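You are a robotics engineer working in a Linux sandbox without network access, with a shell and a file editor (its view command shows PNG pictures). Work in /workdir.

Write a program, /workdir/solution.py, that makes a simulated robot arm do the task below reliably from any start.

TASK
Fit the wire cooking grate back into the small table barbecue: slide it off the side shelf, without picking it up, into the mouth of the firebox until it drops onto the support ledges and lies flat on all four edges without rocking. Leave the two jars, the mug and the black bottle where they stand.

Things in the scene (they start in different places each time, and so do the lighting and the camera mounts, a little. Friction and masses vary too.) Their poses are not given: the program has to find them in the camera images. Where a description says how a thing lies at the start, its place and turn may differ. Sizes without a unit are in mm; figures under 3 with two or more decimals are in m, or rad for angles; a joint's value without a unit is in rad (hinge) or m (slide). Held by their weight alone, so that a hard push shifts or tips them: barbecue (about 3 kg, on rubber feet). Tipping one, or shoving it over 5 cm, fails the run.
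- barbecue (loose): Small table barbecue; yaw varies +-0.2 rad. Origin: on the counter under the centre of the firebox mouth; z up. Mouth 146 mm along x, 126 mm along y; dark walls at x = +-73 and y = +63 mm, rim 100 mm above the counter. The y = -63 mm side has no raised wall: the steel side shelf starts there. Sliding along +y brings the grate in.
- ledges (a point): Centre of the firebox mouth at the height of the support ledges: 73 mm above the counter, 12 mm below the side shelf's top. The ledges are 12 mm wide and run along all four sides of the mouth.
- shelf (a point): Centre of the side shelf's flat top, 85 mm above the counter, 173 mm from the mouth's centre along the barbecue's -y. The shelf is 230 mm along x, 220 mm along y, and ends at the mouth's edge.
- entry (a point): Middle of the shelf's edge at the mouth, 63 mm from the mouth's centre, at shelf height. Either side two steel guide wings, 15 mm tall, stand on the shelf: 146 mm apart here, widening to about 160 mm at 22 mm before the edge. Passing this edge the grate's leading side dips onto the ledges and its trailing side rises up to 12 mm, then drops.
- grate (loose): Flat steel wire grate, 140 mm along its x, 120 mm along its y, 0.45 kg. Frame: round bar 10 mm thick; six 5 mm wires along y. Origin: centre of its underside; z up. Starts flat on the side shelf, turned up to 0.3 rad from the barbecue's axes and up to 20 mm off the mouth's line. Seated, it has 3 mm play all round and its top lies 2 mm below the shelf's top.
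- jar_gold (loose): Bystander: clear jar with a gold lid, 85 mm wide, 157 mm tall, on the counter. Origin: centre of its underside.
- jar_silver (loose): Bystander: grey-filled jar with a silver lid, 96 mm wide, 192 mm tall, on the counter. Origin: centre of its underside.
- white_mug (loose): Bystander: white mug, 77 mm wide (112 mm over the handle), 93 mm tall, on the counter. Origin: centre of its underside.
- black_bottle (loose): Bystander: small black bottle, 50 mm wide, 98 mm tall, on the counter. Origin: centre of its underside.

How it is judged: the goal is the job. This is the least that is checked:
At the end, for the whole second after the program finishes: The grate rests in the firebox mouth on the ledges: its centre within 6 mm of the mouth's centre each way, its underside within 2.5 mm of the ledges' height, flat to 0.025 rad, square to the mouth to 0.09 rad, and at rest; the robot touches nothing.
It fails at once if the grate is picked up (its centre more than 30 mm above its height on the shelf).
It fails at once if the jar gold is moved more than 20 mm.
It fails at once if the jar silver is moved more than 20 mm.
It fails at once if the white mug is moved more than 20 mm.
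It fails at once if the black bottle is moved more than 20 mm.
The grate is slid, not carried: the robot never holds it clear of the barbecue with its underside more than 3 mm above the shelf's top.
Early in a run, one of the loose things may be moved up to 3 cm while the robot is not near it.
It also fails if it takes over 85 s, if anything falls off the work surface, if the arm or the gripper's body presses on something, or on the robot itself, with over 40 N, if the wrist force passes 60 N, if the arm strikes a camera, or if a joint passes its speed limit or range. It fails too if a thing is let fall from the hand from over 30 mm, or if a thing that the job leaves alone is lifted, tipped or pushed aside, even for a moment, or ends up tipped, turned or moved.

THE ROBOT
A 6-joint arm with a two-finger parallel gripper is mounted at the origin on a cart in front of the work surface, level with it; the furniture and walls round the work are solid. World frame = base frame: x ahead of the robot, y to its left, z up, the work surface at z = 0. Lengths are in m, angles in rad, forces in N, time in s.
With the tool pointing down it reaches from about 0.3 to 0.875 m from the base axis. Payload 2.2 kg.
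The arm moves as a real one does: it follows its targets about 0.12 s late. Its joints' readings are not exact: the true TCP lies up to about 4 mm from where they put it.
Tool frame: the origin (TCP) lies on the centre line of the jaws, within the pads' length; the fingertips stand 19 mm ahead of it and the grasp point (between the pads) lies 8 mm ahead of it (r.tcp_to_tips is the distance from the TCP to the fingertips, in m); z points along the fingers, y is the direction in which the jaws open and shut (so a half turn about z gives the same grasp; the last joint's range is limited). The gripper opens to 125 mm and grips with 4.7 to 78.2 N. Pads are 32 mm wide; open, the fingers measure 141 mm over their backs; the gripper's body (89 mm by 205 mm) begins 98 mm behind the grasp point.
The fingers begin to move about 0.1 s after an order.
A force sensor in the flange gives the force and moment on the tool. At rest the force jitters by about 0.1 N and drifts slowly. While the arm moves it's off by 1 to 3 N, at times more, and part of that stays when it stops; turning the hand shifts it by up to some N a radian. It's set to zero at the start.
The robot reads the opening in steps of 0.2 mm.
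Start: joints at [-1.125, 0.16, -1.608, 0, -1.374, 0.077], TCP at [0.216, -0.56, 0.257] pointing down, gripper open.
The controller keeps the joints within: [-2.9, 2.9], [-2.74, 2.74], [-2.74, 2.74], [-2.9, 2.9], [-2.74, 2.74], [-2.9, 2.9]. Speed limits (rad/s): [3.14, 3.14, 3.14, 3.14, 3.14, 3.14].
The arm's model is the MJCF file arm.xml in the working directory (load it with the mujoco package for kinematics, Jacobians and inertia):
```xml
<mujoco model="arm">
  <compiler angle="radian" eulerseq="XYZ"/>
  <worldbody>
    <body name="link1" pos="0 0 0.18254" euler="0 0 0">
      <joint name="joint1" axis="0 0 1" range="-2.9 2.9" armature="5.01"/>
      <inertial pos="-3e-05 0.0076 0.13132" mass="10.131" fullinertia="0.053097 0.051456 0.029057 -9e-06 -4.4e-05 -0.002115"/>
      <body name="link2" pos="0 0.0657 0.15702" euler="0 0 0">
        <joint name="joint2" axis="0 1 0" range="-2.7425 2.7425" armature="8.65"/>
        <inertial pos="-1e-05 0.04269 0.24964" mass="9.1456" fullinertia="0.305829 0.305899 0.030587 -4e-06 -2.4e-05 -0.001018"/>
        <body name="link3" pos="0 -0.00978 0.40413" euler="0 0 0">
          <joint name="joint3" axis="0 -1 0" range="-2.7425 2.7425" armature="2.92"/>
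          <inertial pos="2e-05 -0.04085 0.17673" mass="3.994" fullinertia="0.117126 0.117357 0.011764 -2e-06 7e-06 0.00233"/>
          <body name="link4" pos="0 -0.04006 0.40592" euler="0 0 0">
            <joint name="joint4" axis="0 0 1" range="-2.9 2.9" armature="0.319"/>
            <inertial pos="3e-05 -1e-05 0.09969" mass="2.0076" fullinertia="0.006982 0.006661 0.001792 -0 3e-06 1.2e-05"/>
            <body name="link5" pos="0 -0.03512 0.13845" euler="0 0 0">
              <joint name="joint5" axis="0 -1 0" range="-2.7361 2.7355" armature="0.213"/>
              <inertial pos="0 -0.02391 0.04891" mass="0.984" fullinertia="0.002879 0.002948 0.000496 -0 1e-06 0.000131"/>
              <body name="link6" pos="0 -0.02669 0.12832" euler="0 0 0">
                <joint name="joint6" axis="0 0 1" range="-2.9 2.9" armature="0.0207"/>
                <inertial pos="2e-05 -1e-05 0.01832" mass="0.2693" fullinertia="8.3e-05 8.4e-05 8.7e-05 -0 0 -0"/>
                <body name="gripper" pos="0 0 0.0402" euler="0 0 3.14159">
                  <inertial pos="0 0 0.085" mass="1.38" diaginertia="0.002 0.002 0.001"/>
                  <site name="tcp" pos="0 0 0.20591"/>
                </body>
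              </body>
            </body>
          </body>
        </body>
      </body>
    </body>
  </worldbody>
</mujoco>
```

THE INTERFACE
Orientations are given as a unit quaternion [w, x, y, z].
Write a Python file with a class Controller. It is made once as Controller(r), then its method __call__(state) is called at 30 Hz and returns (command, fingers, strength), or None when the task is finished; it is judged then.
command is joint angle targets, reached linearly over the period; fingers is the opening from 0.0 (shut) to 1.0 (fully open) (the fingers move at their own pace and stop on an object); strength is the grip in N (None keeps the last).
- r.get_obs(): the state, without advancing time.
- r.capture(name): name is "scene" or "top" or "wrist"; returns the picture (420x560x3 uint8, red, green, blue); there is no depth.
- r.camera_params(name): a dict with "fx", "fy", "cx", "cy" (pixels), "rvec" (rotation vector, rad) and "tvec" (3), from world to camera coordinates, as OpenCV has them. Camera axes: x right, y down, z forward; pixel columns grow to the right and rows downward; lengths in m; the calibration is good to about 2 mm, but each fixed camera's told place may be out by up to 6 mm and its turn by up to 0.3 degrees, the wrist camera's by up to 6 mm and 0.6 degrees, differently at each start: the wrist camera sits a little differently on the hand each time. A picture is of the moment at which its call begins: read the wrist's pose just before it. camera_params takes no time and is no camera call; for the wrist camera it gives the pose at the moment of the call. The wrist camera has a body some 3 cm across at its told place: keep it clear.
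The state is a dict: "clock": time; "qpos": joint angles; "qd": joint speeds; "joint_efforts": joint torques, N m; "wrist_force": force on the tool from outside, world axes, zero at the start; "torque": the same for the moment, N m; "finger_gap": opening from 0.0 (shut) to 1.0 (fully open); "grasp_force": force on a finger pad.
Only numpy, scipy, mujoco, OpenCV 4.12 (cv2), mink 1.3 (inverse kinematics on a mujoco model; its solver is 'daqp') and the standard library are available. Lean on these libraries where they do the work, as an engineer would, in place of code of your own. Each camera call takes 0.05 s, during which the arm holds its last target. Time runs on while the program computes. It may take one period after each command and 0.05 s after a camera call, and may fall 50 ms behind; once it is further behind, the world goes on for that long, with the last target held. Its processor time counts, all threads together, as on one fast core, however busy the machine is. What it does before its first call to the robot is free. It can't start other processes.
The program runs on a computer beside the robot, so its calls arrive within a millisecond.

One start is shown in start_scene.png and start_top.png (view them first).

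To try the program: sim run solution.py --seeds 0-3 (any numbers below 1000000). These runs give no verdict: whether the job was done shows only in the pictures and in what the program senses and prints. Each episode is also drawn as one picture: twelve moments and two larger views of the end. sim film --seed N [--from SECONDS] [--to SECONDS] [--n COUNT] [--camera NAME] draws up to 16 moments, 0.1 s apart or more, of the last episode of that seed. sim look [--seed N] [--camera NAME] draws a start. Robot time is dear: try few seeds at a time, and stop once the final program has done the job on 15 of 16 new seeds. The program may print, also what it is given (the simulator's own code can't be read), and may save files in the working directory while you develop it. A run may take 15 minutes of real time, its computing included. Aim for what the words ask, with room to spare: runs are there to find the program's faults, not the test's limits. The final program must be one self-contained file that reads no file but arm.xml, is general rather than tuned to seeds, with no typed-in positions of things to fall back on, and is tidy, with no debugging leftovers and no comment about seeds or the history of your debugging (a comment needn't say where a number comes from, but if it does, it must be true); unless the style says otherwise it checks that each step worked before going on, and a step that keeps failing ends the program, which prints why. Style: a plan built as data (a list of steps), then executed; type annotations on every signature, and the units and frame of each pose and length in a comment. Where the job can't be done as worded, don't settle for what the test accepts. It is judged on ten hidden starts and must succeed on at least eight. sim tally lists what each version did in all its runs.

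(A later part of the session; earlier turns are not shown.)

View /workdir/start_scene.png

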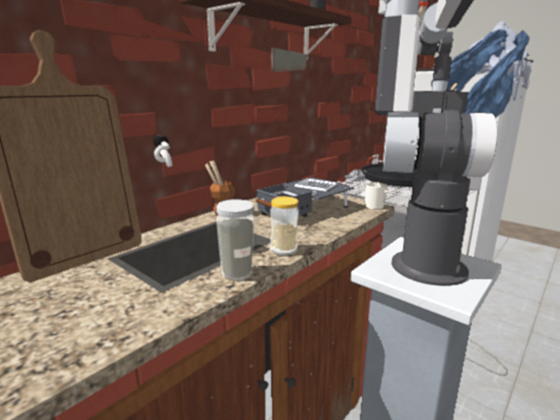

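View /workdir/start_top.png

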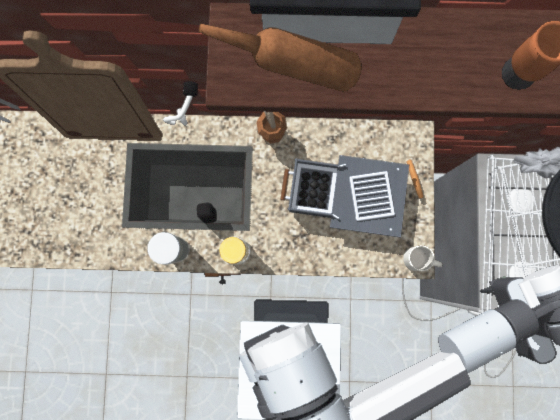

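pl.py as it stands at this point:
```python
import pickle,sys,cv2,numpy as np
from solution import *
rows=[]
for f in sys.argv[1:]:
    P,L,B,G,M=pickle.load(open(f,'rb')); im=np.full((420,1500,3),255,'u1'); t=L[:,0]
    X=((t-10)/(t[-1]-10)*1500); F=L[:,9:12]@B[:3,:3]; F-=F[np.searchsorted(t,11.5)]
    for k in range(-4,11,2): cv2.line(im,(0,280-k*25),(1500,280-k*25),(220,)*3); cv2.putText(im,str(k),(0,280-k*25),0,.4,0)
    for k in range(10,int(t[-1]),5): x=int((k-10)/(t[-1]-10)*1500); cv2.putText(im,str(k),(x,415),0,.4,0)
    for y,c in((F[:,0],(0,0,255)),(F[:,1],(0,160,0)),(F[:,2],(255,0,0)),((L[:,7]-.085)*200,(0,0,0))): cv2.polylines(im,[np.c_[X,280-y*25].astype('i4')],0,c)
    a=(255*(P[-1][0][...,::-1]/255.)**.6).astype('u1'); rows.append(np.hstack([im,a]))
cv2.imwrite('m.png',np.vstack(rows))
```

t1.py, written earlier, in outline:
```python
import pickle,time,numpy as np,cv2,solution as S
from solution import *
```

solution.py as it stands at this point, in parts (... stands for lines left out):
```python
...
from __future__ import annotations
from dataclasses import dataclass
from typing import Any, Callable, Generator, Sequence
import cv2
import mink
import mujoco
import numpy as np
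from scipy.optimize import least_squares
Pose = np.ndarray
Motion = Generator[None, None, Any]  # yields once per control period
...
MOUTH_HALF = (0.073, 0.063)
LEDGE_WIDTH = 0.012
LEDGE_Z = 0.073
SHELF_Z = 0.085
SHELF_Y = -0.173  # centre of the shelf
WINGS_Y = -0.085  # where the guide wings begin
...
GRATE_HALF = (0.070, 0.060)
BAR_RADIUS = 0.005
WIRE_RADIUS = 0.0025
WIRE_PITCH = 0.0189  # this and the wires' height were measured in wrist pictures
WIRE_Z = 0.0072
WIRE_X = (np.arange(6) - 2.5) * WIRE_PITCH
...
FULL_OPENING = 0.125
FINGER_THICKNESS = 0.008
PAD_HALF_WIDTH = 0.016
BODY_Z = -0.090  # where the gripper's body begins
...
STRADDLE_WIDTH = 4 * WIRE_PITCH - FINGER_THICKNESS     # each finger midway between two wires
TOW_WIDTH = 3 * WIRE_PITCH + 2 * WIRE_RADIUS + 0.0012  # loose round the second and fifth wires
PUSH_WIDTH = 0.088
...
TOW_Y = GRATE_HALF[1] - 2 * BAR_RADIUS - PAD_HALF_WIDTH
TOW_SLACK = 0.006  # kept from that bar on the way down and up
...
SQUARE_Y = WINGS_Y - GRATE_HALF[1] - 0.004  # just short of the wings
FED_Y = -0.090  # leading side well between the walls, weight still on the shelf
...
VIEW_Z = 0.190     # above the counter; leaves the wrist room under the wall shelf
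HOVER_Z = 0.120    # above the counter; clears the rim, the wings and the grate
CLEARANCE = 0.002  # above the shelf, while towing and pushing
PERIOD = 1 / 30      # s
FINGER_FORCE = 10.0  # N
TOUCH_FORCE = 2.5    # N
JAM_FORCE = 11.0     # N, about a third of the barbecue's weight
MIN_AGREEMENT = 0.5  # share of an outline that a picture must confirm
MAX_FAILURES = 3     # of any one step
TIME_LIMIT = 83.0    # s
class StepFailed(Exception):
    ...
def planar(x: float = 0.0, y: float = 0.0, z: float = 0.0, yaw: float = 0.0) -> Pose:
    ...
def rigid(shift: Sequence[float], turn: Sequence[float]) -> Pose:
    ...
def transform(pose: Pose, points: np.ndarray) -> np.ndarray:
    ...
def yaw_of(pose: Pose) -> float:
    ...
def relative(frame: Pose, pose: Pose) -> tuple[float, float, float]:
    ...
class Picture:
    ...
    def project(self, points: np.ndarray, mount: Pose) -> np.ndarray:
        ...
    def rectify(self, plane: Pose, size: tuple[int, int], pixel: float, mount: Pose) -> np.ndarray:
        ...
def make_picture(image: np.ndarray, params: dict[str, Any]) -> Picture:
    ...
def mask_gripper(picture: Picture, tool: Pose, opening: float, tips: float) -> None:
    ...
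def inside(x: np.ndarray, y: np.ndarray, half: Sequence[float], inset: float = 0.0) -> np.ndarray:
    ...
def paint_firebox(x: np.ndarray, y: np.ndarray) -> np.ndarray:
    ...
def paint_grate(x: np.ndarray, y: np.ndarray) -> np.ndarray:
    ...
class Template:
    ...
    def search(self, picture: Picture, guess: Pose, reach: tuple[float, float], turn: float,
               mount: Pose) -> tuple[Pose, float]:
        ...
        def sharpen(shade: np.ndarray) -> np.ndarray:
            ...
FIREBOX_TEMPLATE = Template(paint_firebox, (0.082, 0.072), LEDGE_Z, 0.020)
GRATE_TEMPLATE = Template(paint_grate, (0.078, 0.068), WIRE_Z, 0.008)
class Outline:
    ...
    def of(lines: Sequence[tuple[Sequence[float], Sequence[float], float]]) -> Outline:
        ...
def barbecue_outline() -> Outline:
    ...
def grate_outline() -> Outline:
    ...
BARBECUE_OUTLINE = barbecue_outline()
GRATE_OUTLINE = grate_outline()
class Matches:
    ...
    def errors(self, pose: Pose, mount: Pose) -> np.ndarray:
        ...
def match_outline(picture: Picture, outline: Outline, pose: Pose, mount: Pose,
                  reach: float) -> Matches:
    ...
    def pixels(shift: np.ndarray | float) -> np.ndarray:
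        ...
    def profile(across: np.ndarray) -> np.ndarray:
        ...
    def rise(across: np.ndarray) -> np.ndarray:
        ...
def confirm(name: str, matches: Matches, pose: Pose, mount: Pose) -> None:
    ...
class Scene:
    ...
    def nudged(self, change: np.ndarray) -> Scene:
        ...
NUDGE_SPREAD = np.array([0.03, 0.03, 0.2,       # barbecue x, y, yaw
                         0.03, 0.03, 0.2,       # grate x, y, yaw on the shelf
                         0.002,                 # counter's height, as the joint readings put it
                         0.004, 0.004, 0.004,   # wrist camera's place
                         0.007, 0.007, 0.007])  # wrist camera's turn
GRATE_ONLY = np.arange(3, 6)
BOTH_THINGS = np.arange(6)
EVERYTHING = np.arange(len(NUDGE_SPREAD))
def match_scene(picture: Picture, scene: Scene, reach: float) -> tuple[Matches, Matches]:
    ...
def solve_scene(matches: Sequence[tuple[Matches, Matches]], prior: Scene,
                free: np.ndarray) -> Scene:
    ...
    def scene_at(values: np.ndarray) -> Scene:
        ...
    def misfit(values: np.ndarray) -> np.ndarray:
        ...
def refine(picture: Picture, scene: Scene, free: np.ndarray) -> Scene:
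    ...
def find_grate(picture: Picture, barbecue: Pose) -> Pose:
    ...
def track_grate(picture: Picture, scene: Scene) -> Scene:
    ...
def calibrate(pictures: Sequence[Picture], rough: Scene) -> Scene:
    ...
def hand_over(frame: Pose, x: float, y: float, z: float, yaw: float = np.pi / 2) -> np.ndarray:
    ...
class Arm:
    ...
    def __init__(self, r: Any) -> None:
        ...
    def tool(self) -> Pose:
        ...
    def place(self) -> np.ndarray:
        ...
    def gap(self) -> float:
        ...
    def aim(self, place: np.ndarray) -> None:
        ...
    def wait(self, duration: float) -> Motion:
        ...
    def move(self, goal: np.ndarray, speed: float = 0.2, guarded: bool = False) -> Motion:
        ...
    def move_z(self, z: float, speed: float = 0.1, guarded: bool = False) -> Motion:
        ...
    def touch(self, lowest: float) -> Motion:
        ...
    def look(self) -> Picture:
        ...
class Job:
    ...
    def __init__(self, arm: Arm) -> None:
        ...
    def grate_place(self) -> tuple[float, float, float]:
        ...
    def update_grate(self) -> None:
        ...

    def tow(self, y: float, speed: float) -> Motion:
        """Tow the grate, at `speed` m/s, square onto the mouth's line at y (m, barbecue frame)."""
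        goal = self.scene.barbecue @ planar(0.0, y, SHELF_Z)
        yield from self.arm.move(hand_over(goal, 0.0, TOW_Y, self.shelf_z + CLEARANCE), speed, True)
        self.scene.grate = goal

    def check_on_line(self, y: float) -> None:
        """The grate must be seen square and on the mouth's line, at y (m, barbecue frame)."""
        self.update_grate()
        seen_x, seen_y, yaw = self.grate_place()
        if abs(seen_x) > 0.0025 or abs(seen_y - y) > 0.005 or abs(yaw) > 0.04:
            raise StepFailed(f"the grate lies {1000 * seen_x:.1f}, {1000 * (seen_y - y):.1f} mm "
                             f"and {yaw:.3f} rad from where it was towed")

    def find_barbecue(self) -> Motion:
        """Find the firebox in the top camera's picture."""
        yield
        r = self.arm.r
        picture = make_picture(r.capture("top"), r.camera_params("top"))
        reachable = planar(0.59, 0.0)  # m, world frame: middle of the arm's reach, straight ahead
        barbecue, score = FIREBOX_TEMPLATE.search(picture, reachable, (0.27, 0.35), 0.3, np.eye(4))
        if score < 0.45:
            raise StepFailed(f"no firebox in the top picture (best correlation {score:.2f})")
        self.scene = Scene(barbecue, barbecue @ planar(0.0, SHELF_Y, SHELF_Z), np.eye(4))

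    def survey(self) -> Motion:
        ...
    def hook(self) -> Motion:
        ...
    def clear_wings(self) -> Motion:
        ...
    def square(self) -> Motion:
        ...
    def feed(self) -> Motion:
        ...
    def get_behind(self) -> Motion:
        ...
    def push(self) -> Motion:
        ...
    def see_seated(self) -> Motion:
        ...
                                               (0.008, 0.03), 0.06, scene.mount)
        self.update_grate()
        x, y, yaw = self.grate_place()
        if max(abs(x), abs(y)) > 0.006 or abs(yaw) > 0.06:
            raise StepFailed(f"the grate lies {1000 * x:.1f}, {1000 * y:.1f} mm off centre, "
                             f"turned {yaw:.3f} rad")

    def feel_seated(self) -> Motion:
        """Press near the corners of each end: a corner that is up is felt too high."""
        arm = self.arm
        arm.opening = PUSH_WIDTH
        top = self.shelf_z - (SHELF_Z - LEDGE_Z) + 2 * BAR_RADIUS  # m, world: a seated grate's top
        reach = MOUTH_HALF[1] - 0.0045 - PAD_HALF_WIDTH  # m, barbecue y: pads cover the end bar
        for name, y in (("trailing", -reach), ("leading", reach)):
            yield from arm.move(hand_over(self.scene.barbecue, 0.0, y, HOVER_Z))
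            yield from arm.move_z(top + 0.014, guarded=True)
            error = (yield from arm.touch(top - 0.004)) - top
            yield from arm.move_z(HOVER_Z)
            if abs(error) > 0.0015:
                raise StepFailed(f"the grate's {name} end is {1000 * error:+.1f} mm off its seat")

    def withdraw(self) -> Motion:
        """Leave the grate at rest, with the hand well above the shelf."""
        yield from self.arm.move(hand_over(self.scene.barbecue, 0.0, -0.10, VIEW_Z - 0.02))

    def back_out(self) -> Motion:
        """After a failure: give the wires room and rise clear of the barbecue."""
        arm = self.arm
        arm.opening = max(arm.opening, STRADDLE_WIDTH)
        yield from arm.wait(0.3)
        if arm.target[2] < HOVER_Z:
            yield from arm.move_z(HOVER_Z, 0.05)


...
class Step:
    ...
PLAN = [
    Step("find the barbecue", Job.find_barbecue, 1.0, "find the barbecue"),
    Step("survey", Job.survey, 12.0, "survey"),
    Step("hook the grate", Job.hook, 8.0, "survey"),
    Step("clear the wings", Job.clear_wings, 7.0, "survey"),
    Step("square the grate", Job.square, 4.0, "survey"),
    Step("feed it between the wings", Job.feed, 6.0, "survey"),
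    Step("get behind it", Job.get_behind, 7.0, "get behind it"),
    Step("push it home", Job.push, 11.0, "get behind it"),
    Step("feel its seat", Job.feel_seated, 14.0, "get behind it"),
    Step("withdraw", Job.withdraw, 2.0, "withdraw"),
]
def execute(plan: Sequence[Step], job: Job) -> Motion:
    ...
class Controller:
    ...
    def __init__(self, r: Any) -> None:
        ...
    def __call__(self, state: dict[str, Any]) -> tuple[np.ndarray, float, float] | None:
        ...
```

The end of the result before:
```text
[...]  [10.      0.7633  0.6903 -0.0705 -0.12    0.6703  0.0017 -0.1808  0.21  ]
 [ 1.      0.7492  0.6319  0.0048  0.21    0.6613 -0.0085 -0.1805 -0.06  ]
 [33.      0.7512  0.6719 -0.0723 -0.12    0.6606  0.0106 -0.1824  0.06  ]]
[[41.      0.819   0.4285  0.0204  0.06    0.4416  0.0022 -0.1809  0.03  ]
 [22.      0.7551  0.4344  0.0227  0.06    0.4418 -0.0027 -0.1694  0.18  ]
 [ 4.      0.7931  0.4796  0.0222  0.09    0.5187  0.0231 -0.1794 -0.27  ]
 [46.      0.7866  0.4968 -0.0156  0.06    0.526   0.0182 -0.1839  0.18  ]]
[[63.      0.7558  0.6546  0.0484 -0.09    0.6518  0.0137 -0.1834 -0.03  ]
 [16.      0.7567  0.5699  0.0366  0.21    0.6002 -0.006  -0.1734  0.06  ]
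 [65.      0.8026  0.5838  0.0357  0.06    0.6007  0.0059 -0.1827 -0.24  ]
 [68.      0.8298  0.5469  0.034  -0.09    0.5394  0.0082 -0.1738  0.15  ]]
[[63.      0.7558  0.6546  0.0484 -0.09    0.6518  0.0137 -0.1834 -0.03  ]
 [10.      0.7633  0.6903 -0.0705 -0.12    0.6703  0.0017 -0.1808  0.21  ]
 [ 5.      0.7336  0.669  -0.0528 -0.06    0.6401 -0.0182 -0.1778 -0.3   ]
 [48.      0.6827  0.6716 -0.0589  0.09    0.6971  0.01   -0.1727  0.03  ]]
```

```bash
cd /workdir; python - <<'E'
s=open('solution.py').read()
i=s.index("    def feel_seated"); j=s.index("    def withdraw")
s=s[:i]+'''    def feel_seated(self) -> Motion:
        """Press on both trailing corners, then on a leading one: any that is up is felt too high.

        The leading corner is the one nearer the robot, which keeps the gripper's body away from
        the things along the back of the counter.
        """
        arm = self.arm
        top = self.shelf_z - (SHELF_Z - LEDGE_Z) + 2 * BAR_RADIUS  # m, world: a seated grate's top
        reach = MOUTH_HALF[1] - 0.0045 - PAD_HALF_WIDTH  # m, barbecue y: pads cover the end bar
        presses = (("trailing", 0.0, -reach, PUSH_WIDTH),  # x, y (barbecue frame) and opening, m
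                   ("leading", -0.035, reach, 0.016))
        for name, x, y, opening in presses:
            arm.opening = opening
            yield from arm.move(hand_over(self.scene.barbecue, x, y, HOVER_Z))
            yield from arm.move_z(top + 0.014, guarded=True)
            error = (yield from arm.touch(top - 0.004)) - top
            yield from arm.move_z(HOVER_Z)
            if abs(error) > 0.0015:
                raise StepFailed(f"the grate's {name} end is {1000 * error:+.1f} mm off its seat")

'''+s[j:]
s=s.replace('''        arm.opening = max(arm.opening, STRADDLE_WIDTH)
        yield from arm.wait(0.3)
''','''        if arm.opening == TOW_WIDTH:
            arm.opening = STRADDLE_WIDTH
        yield from arm.wait(0.3)
''')
open('solution.py','w').write(s)
E
python mkdbg.py; rm d/r_*; sim run dbg.py --seeds 4,41,48,63; python pl.py d/r_*
```

View /workdir/m.png

```text
seed 4: ran (56.48 s, 0.54 s of it while the program computed)
  peaks (forces smoothed over 0.04 s; joint_speed as a share of its limit): {'wrist_N': 7.19, 'joint_speed': 0.45}
  printed:
      [find the barbecue] t=0.0 grate [   0. -173.   -0.] gap 125.0 dF [0. 0. 0.] agree 9.00 [0.456 0.03  0.   ] 0.06
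      [survey] t=10.0 grate [  20.3 -178.9 -288.1] gap 125.0 dF [7.2 4.  1.8] agree 0.92 [ 0.4579  0.0281 -0.0005] 0.08
        touch 84.8  [hook the grate] t=16.5 grate [  20.7 -179.1 -288.7] gap 67.6 dF [1.7 1.3 6.5] agree 0.86
      [clear the wings] t=16.5 grate [  20.7 -179.1 -288.7] gap 67.6 dF [0. 0. 0.] agree 9.00
      [square the grate] t=19.4 grate [   1.1 -149.7   10.8] gap 62.9 dF [2.2 1.  0.9] agree 0.85
      [feed it between the wings] t=24.5 grate [  0.7 -90.6   8.7] gap 67.6 dF [1.7 1.4 1.2] agree 0.80
        touch 84.8  [get behind it] t=30.8 grate [  0.7 -90.6   8.7] gap 88.0 dF [1.6 1.6 7.1] agree 9.00
      [push it home] t=40.6 grate [-0.6 -0.4  3. ] gap 125.0 dF [1.  2.7 1.7] agree 0.68
        touch 82.6    touch 82.7  [feel its seat] t=53.4 grate [-0.6 -0.4  3. ] gap 16.0 dF [1.7 1.6 7.1] agree 9.00
      [withdraw] t=55.2 grate [-0.6 -0.4  3. ] gap 16.0 dF [0.9 1.7 1.1] agree 9.00
    Done: the grate lies on the ledges, by sight and by touch.
seed 41: ran (56.17 s, 0.53 s of it while the program computed)
  peaks (forces smoothed over 0.04 s; joint_speed as a share of its limit): {'wrist_N': 7.85, 'joint_speed': 0.45}
  printed:
      [find the barbecue] t=0.0 grate [   0. -173.   -0.] gap 125.0 dF [0. 0. 0.] agree 9.00 [0.4185 0.0198 0.    ] 0.06
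      [survey] t=9.9 grate [   1.5 -182.3   -2.8] gap 125.0 dF [2.3 2.3 2.1] agree 0.71 [0.4176 0.0167 0.0002] 0.09
        touch 84.7  [hook the grate] t=16.4 grate [   2.  -182.4   -2.4] gap 67.6 dF [1.7 1.9 8.2] agree 0.96
      [clear the wings] t=16.4 grate [   2.  -182.4   -2.4] gap 67.6 dF [0. 0. 0.] agree 9.00
      [square the grate] t=19.0 grate [   1.2 -150.1   12.1] gap 62.9 dF [1.2 2.5 1.6] agree 1.00
      [feed it between the wings] t=24.1 grate [  0.8 -90.7   8.5] gap 67.6 dF [0.9 2.2 3.1] agree 0.91
        touch 84.7  [get behind it] t=30.5 grate [  0.8 -90.7   8.5] gap 88.0 dF [1.7 2.  8.1] agree 9.00
      [push it home] t=40.2 grate [-0.5 -2.6  2.6] gap 125.0 dF [1.2 2.3 1.5] agree 0.65
        touch 82.5    touch 82.5  [feel its seat] t=53.1 grate [-0.5 -2.6  2.6] gap 16.0 dF [2.1 1.4 7.9] agree 9.00
      [withdraw] t=54.9 grate [-0.5 -2.6  2.6] gap 16.0 dF [0.8 1.2 1.1] agree 9.00
    Done: the grate lies on the ledges, by sight and by touch.
seed 48: ran (56.28 s, 0.51 s of it while the program computed)
  peaks (forces smoothed over 0.04 s; joint_speed as a share of its limit): {'wrist_N': 6.27, 'joint_speed': 0.45}
  printed:
      [find the barbecue] t=0.0 grate [   0. -173.   -0.] gap 125.0 dF [0. 0. 0.] agree 9.00 [ 0.6546 -0.0743  0.    ] 0.06
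      [survey] t=10.1 grate [   6.7 -174.3   17.4] gap 125.0 dF [3.6 2.8 2.1] agree 0.93 [ 0.6482 -0.0691  0.0001] 0.08
        touch 84.5  [hook the grate] t=16.6 grate [   7.  -174.1   18. ] gap 67.6 dF [1.2 2.  6.4] agree 0.89
      [clear the wings] t=16.6 grate [   7.  -174.1   18. ] gap 67.6 dF [0. 0. 0.] agree 9.00
      [square the grate] t=18.9 grate [   0.8 -149.6   10.1] gap 62.9 dF [1.  2.2 2.2] agree 0.82
      [feed it between the wings] t=24.0 grate [  0.4 -90.2   4.3] gap 67.6 dF [1.5 2.  3.1] agree 0.80
        touch 84.6  [get behind it] t=30.4 grate [  0.4 -90.2   4.3] gap 88.0 dF [1.5 1.7 6.2] agree 9.00
      [push it home] t=40.1 grate [-0.1 -2.4 -1.8] gap 125.0 dF [1.  2.  1.8] agree 0.73
        touch 82.0    touch 81.9  [feel its seat] t=53.2 grate [-0.1 -2.4 -1.8] gap 16.0 dF [1.8 1.6 6.6] agree 9.00
      [withdraw] t=55.0 grate [-0.1 -2.4 -1.8] gap 16.0 dF [1.  1.6 1.5] agree 9.00
    Done: the grate lies on the ledges, by sight and by touch.
seed 63: ran (56.63 s, 0.5 s of it while the program computed)
  peaks (forces smoothed over 0.04 s; joint_speed as a share of its limit): {'wrist_N': 6.19, 'joint_speed': 0.45}
  printed:
      [find the barbecue] t=0.0 grate [   0. -173.   -0.] gap 125.0 dF [0. 0. 0.] agree 9.00 [ 0.6444 -0.0872  0.    ] -0.09
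      [survey] t=10.0 grate [  13.3 -183.9  -30.1] gap 125.0 dF [2.5 2.1 1.5] agree 0.87 [ 0.6454 -0.0779  0.0001] -0.08
        touch 84.5  [hook the grate] t=16.5 grate [  14.  -183.9  -29.5] gap 67.6 dF [1.1 1.8 6.2] agree 0.91
      [clear the wings] t=16.5 grate [  14.  -183.9  -29.5] gap 67.6 dF [0. 0. 0.] agree 9.00
      [square the grate] t=19.3 grate [   2.  -149.6   23.6] gap 62.9 dF [1.  1.9 2. ] agree 1.00
      [feed it between the wings] t=24.4 grate [  1.3 -90.4  16.5] gap 67.6 dF [1.1 1.7 2.8] agree 0.87
        touch 84.6  [get behind it] t=30.8 grate [  1.3 -90.4  16.5] gap 88.0 dF [1.1 1.6 6.5] agree 9.00
      [push it home] t=40.5 grate [-0.1 -1.9 -8. ] gap 125.0 dF [0.9 1.6 2. ] agree 0.88
        touch 82.0    touch 81.9  [feel its seat] t=53.6 grate [-0.1 -1.9 -8. ] gap 16.0 dF [1.6 1.8 6.3] agree 9.00
      [withdraw] t=55.3 grate [-0.1 -1.9 -8. ] gap 16.0 dF [1.  1.9 1.7] agree 9.00
    Done: the grate lies on the ledges, by sight and by touch.
seed 4 drawn, picture: /workdir/pics/film_9_4.png
seed 41 drawn, picture: /workdir/pics/film_9_41.png
seed 48 drawn, picture: /workdir/pics/film_9_48.png
seed 63 drawn, picture: /workdir/pics/film_9_63.png
4 run
```

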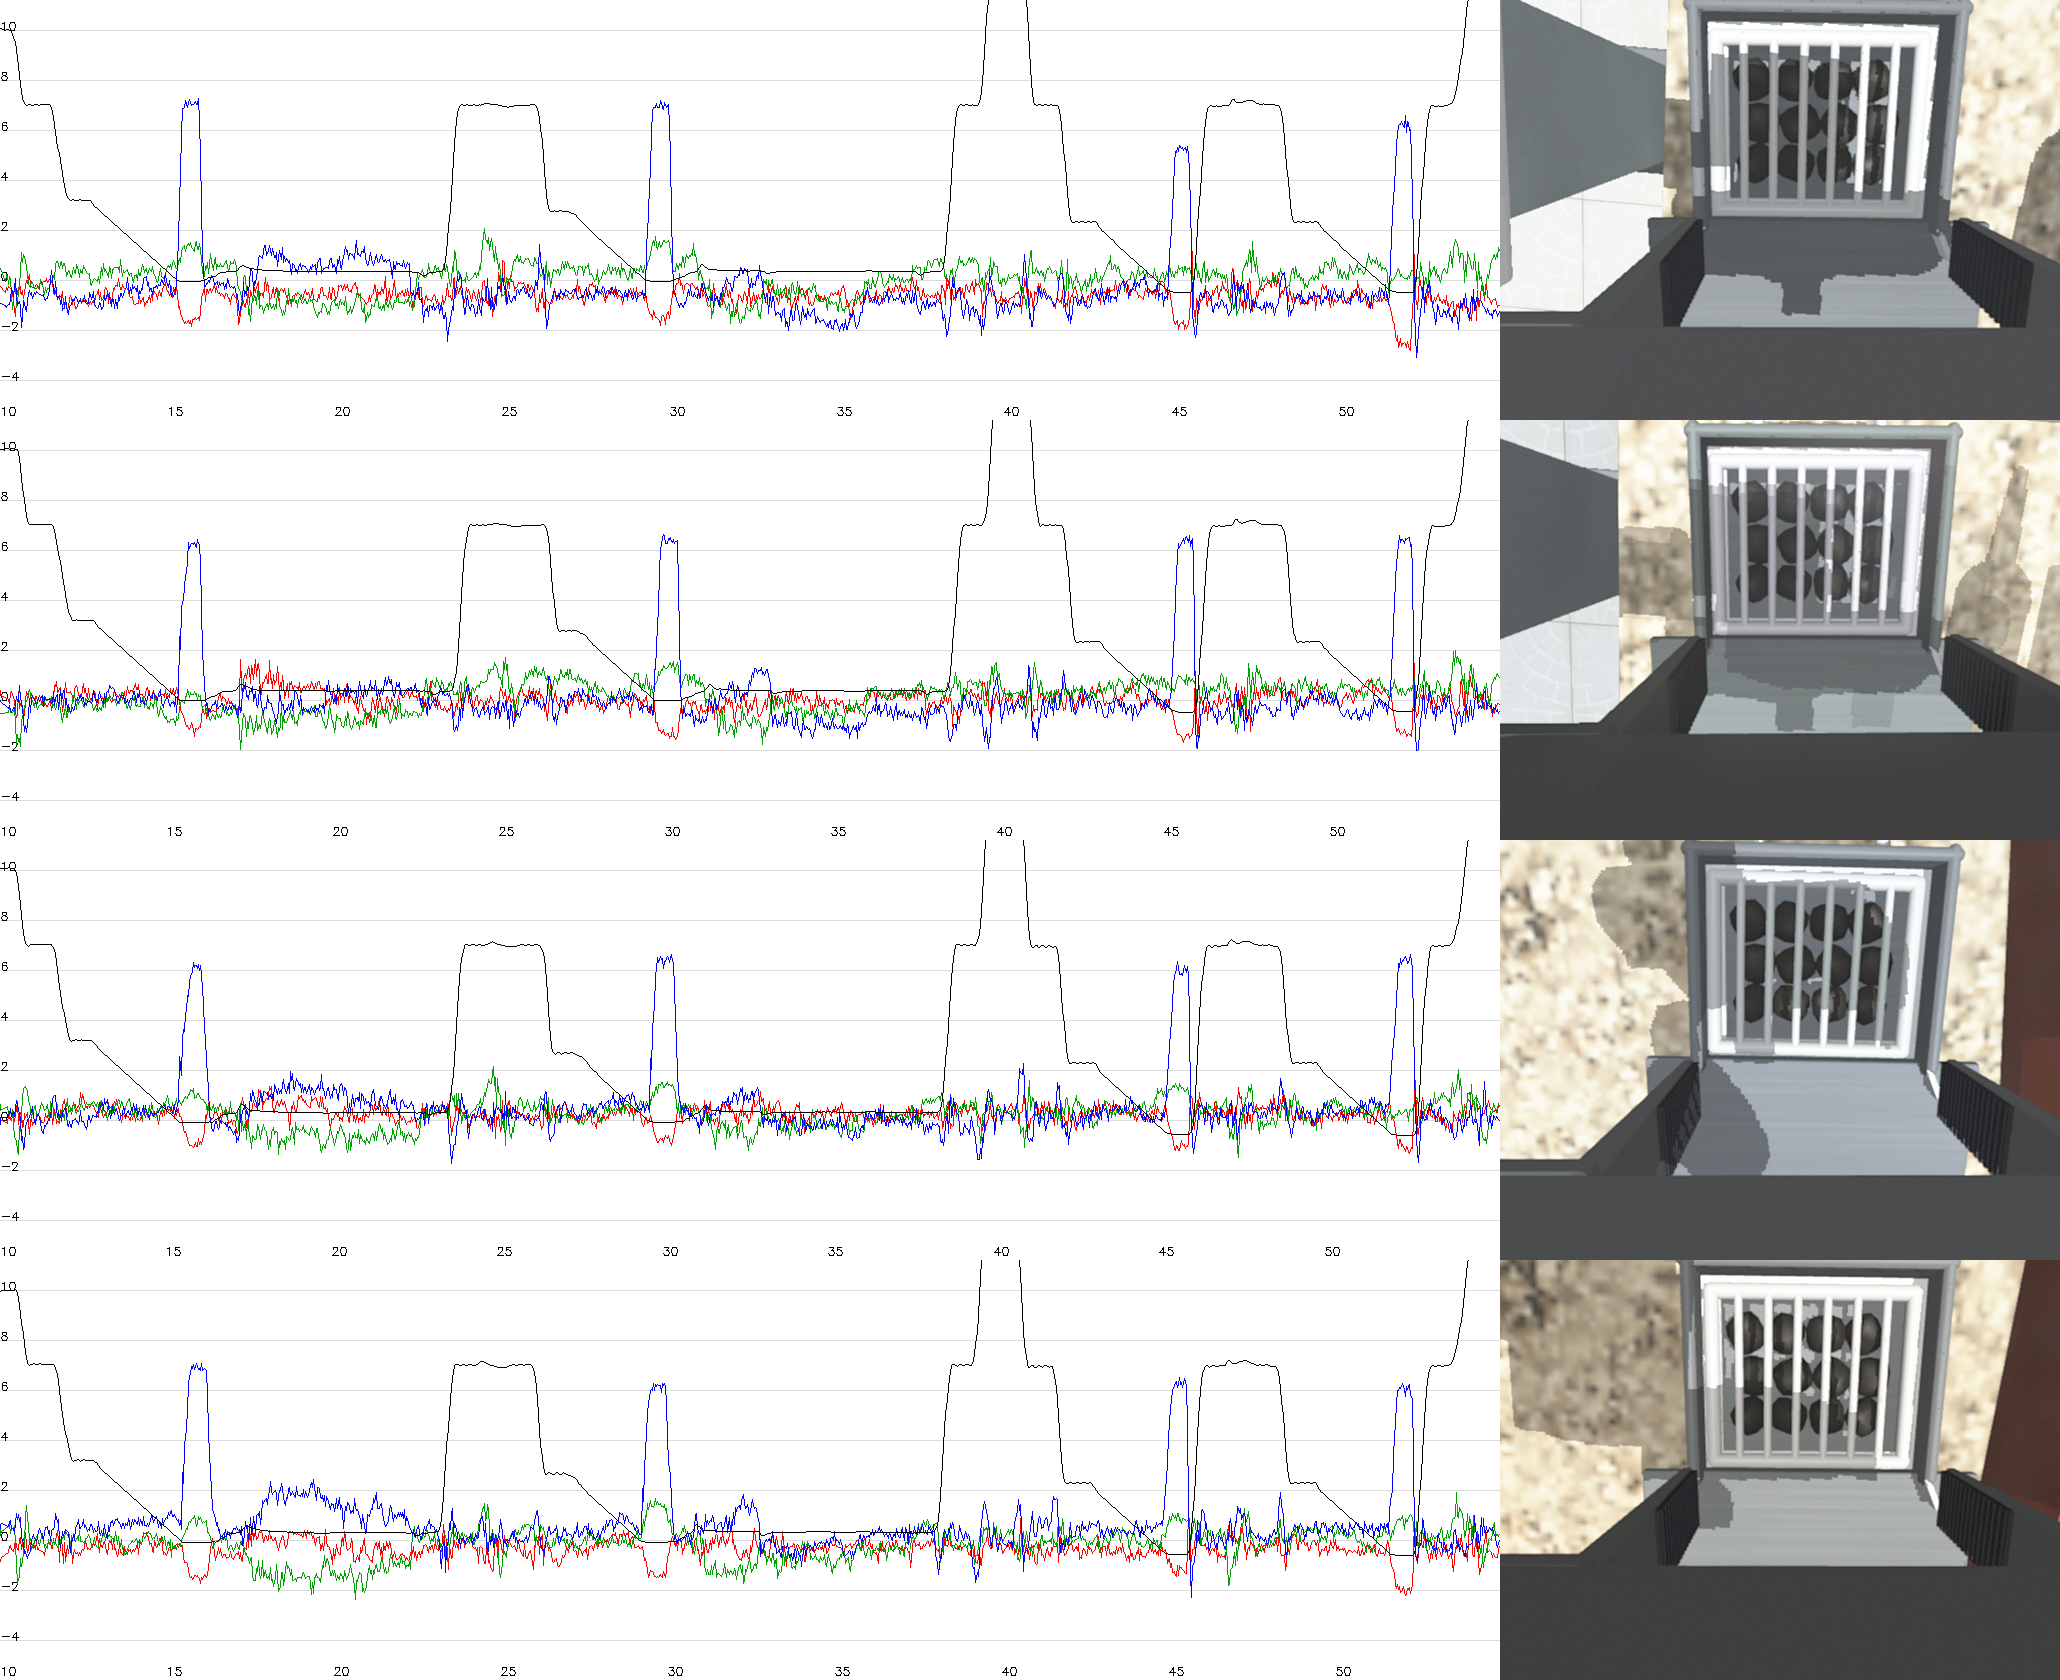

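```bash
cd /workdir; python - <<'E'
s=open('solution.py').read()
i=s.index("    def check_on_line"); j=s.index("    def find_barbecue")
s=s[:i]+'''    def check_on_line(self, y: float) -> None:
        """The grate must be seen at y (m, barbecue frame), square, its leading bar centred."""
        self.update_grate()
        seen_x, seen_y, yaw = self.grate_place()
        across = seen_x - GRATE_HALF[1] * np.sin(yaw)  # m, barbecue x of the leading bar's middle
        if abs(across) > 0.003 or abs(seen_y - y) > 0.005 or abs(yaw) > 0.06:
            raise StepFailed(f"the grate lies {1000 * across:.1f}, {1000 * (seen_y - y):.1f} mm "
                             f"and {yaw:.3f} rad from where it was towed")

'''+s[j:]
open('solution.py','w').write(s)
E
python mkdbg.py
cp dbg.py fa.py; cat >> fa.py <<'E'
_once=[1]; _sq=PLAN[4]
def _bad(job):
    if _once:
        _once.pop(); job.arm.opening=TOW_WIDTH; yield from job.arm.wait(.3)
        yield from job.arm.move(hand_over(job.scene.barbecue@planar(-.012,-.152,SHELF_Z,.25),0,TOW_Y,job.shelf_z+CLEARANCE),.03,True)
        raise StepFailed('injected: left skewed at the wings')
    yield from _sq.action(job)
PLAN[4]=Step(_sq.name,_bad,_sq.duration,_sq.resume_at)
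E
cp dbg.py fb.py; cat >> fb.py <<'E'
_once=[1]; _sq=PLAN[7]
def _bad(job):
    if _once:
        _once.pop(); B=job.scene.barbecue
        yield from job.arm.move(hand_over(B,0,-.0845,job.shelf_z+CLEARANCE),.025,True)
        yield from job.arm.move(hand_over(B,0,-.092,job.shelf_z+CLEARANCE),.025,True)
        yield from job.arm.move_z(HOVER_Z); yield from job.see_seated(); return
    yield from _sq.action(job)
PLAN[7]=Step(_sq.name,_bad,_sq.duration,_sq.resume_at)
E
sim run fa.py --seeds 10; sim run fb.py --seeds 16
cat > t5.py <<'E'
from t1 import *
import glob
for f in glob.glob('d/r_*'):
    P,L,B,G,M=pickle.load(open(f,'rb')); o=[]
    for im,c,T,gap in P[1:5]:
        p=make_picture(im,c); g=find_grate(p,B); sc=[GRATE_TEMPLATE.search(p,g@planar(k*WIRE_PITCH),(.004,.004),.03,np.eye(4))[1] for k in(0,1,-1)]; o.append((round(sc[0],2),round(max(sc[1:]),2)))
    print(f,o)
E
python t5.py
```

```text
seed 10: ran (82.3 s, 0.87 s of it while the program computed)
  peaks (forces smoothed over 0.04 s; joint_speed as a share of its limit): {'wrist_N': 6.45, 'joint_speed': 0.45}
  printed:
      [find the barbecue] t=0.0 grate [   0. -173.   -0.] gap 125.0 dF [0. 0. 0.] agree 9.00 [ 0.6694 -0.0767  0.    ] -0.15
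      [survey] t=10.1 grate [   1.1 -183.   206.6] gap 125.0 dF [3.5 3.2 1.7] agree 0.99 [ 0.6646 -0.0809 -0.0003] -0.13
        touch 84.5  [hook the grate] t=16.7 grate [   1.6 -182.9  207.3] gap 67.6 dF [1.2 2.4 5.7] agree 0.96
      [clear the wings] t=16.7 grate [   1.6 -182.9  207.3] gap 67.6 dF [0. 0. 0.] agree 9.00
    'square the grate' failed: injected: left skewed at the wings
      [survey] t=31.0 grate [ -11.9 -152.2  263.8] gap 125.0 dF [4.4 2.7 2.5] agree 0.90 [ 0.6662 -0.081  -0.0005] -0.14
        touch 84.5  [hook the grate] t=37.5 grate [ -11.8 -152.3  264.2] gap 67.6 dF [1.3 2.2 6.7] agree 0.96
      [clear the wings] t=42.6 grate [  -7.5 -168.7  266.5] gap 67.6 dF [1.  1.6 1.2] agree 0.92
      [square the grate] t=44.9 grate [  -0.2 -149.2   14.1] gap 62.9 dF [1.7 1.4 0.7] agree 1.00
      [feed it between the wings] t=50.0 grate [ -0.8 -90.5   2.2] gap 67.6 dF [1.5 1.2 1.4] agree 0.85
        touch 84.6  [get behind it] t=56.3 grate [ -0.8 -90.5   2.2] gap 88.0 dF [1.6 1.6 7.1] agree 9.00
      [push it home] t=66.1 grate [-0.5  0.3  2.4] gap 125.0 dF [1.2 1.8 1.5] agree 0.61
        touch 82.0    touch 81.9  [feel its seat] t=79.2 grate [-0.5  0.3  2.4] gap 16.0 dF [1.6 1.4 6.8] agree 9.00
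      [withdraw] t=81.0 grate [-0.5  0.3  2.4] gap 16.0 dF [1.4 2.3 1.7] agree 9.00
    Done: the grate lies on the ledges, by sight and by touch.
seed 10 drawn, picture: /workdir/pics/film_10_10.png
1 run
seed 16: ran (71.4 s, 0.53 s of it while the program computed)
  peaks (forces smoothed over 0.04 s; joint_speed as a share of its limit): {'wrist_N': 7.87, 'joint_speed': 0.45}
  printed:
      [find the barbecue] t=0.0 grate [  -0. -173.    0.] gap 125.0 dF [0. 0. 0.] agree 9.00 [0.5583 0.0239 0.    ] 0.21
      [survey] t=10.1 grate [  -5.5 -176.    54. ] gap 125.0 dF [3.9 7.4 2. ] agree 0.97 [0.5563 0.0288 0.0004] 0.2
        touch 84.7  [hook the grate] t=16.7 grate [  -5.1 -176.1   55.2] gap 67.6 dF [1.5 1.8 7. ] agree 0.98
      [clear the wings] t=16.7 grate [  -5.1 -176.1   55.2] gap 67.6 dF [0. 0. 0.] agree 9.00
      [square the grate] t=19.0 grate [   0.  -150.2    7.3] gap 62.9 dF [0.7 1.9 2.4] agree 1.00
      [feed it between the wings] t=24.1 grate [ -0.1 -90.7   5.4] gap 67.6 dF [1.2 2.4 2.8] agree 0.84
        touch 84.7  [get behind it] t=30.5 grate [ -0.1 -90.7   5.4] gap 88.0 dF [1.4 1.7 6.9] agree 9.00
        touch 92.0  [feel its seat] t=42.8 grate [-0.2 -0.6  8. ] gap 88.0 dF [ 2.1  2.5 11.1] agree 9.00
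    'feel its seat' failed: the grate's trailing end is +9.3 mm off its seat
        touch 84.9  [get behind it] t=49.0 grate [-0.2 -0.6  8. ] gap 88.0 dF [1.8 1.8 7.2] agree 9.00
      [push it home] t=55.4 grate [-0.7  2.3  1.1] gap 125.0 dF [0.8 1.2 2. ] agree 0.72
        touch 82.4    touch 82.4  [feel its seat] t=68.3 grate [-0.7  2.3  1.1] gap 16.0 dF [1.6 1.5 6.7] agree 9.00
      [withdraw] t=70.1 grate [-0.7  2.3  1.1] gap 16.0 dF [1.3 1.6 1.1] agree 9.00
    Done: the grate lies on the ledges, by sight and by touch.
seed 16 drawn, picture: /workdir/pics/film_11_16.png
1 run
d/r_556_28.pkl [(0.81, 0.68), (0.77, 0.66), (0.81, 0.7), (0.76, 0.62)]
d/r_645_-77.pkl [(0.8, 0.67), (0.83, 0.7), (0.78, 0.65), (0.77, 0.61)]
d/r_457_28.pkl [(0.82, 0.67), (0.85, 0.71), (0.77, 0.64), (0.82, 0.7)]
d/r_417_16.pkl [(0.81, 0.67), (0.7, 0.62), (0.76, 0.66), (0.75, 0.61)]
d/r_666_-81.pkl [(0.84, 0.71), (0.7, 0.62), (0.82, 0.67), (0.81, 0.67)]
d/r_648_-69.pkl [(0.8, 0.66), (0.79, 0.67), (0.81, 0.67), (0.82, 0.67)]
```

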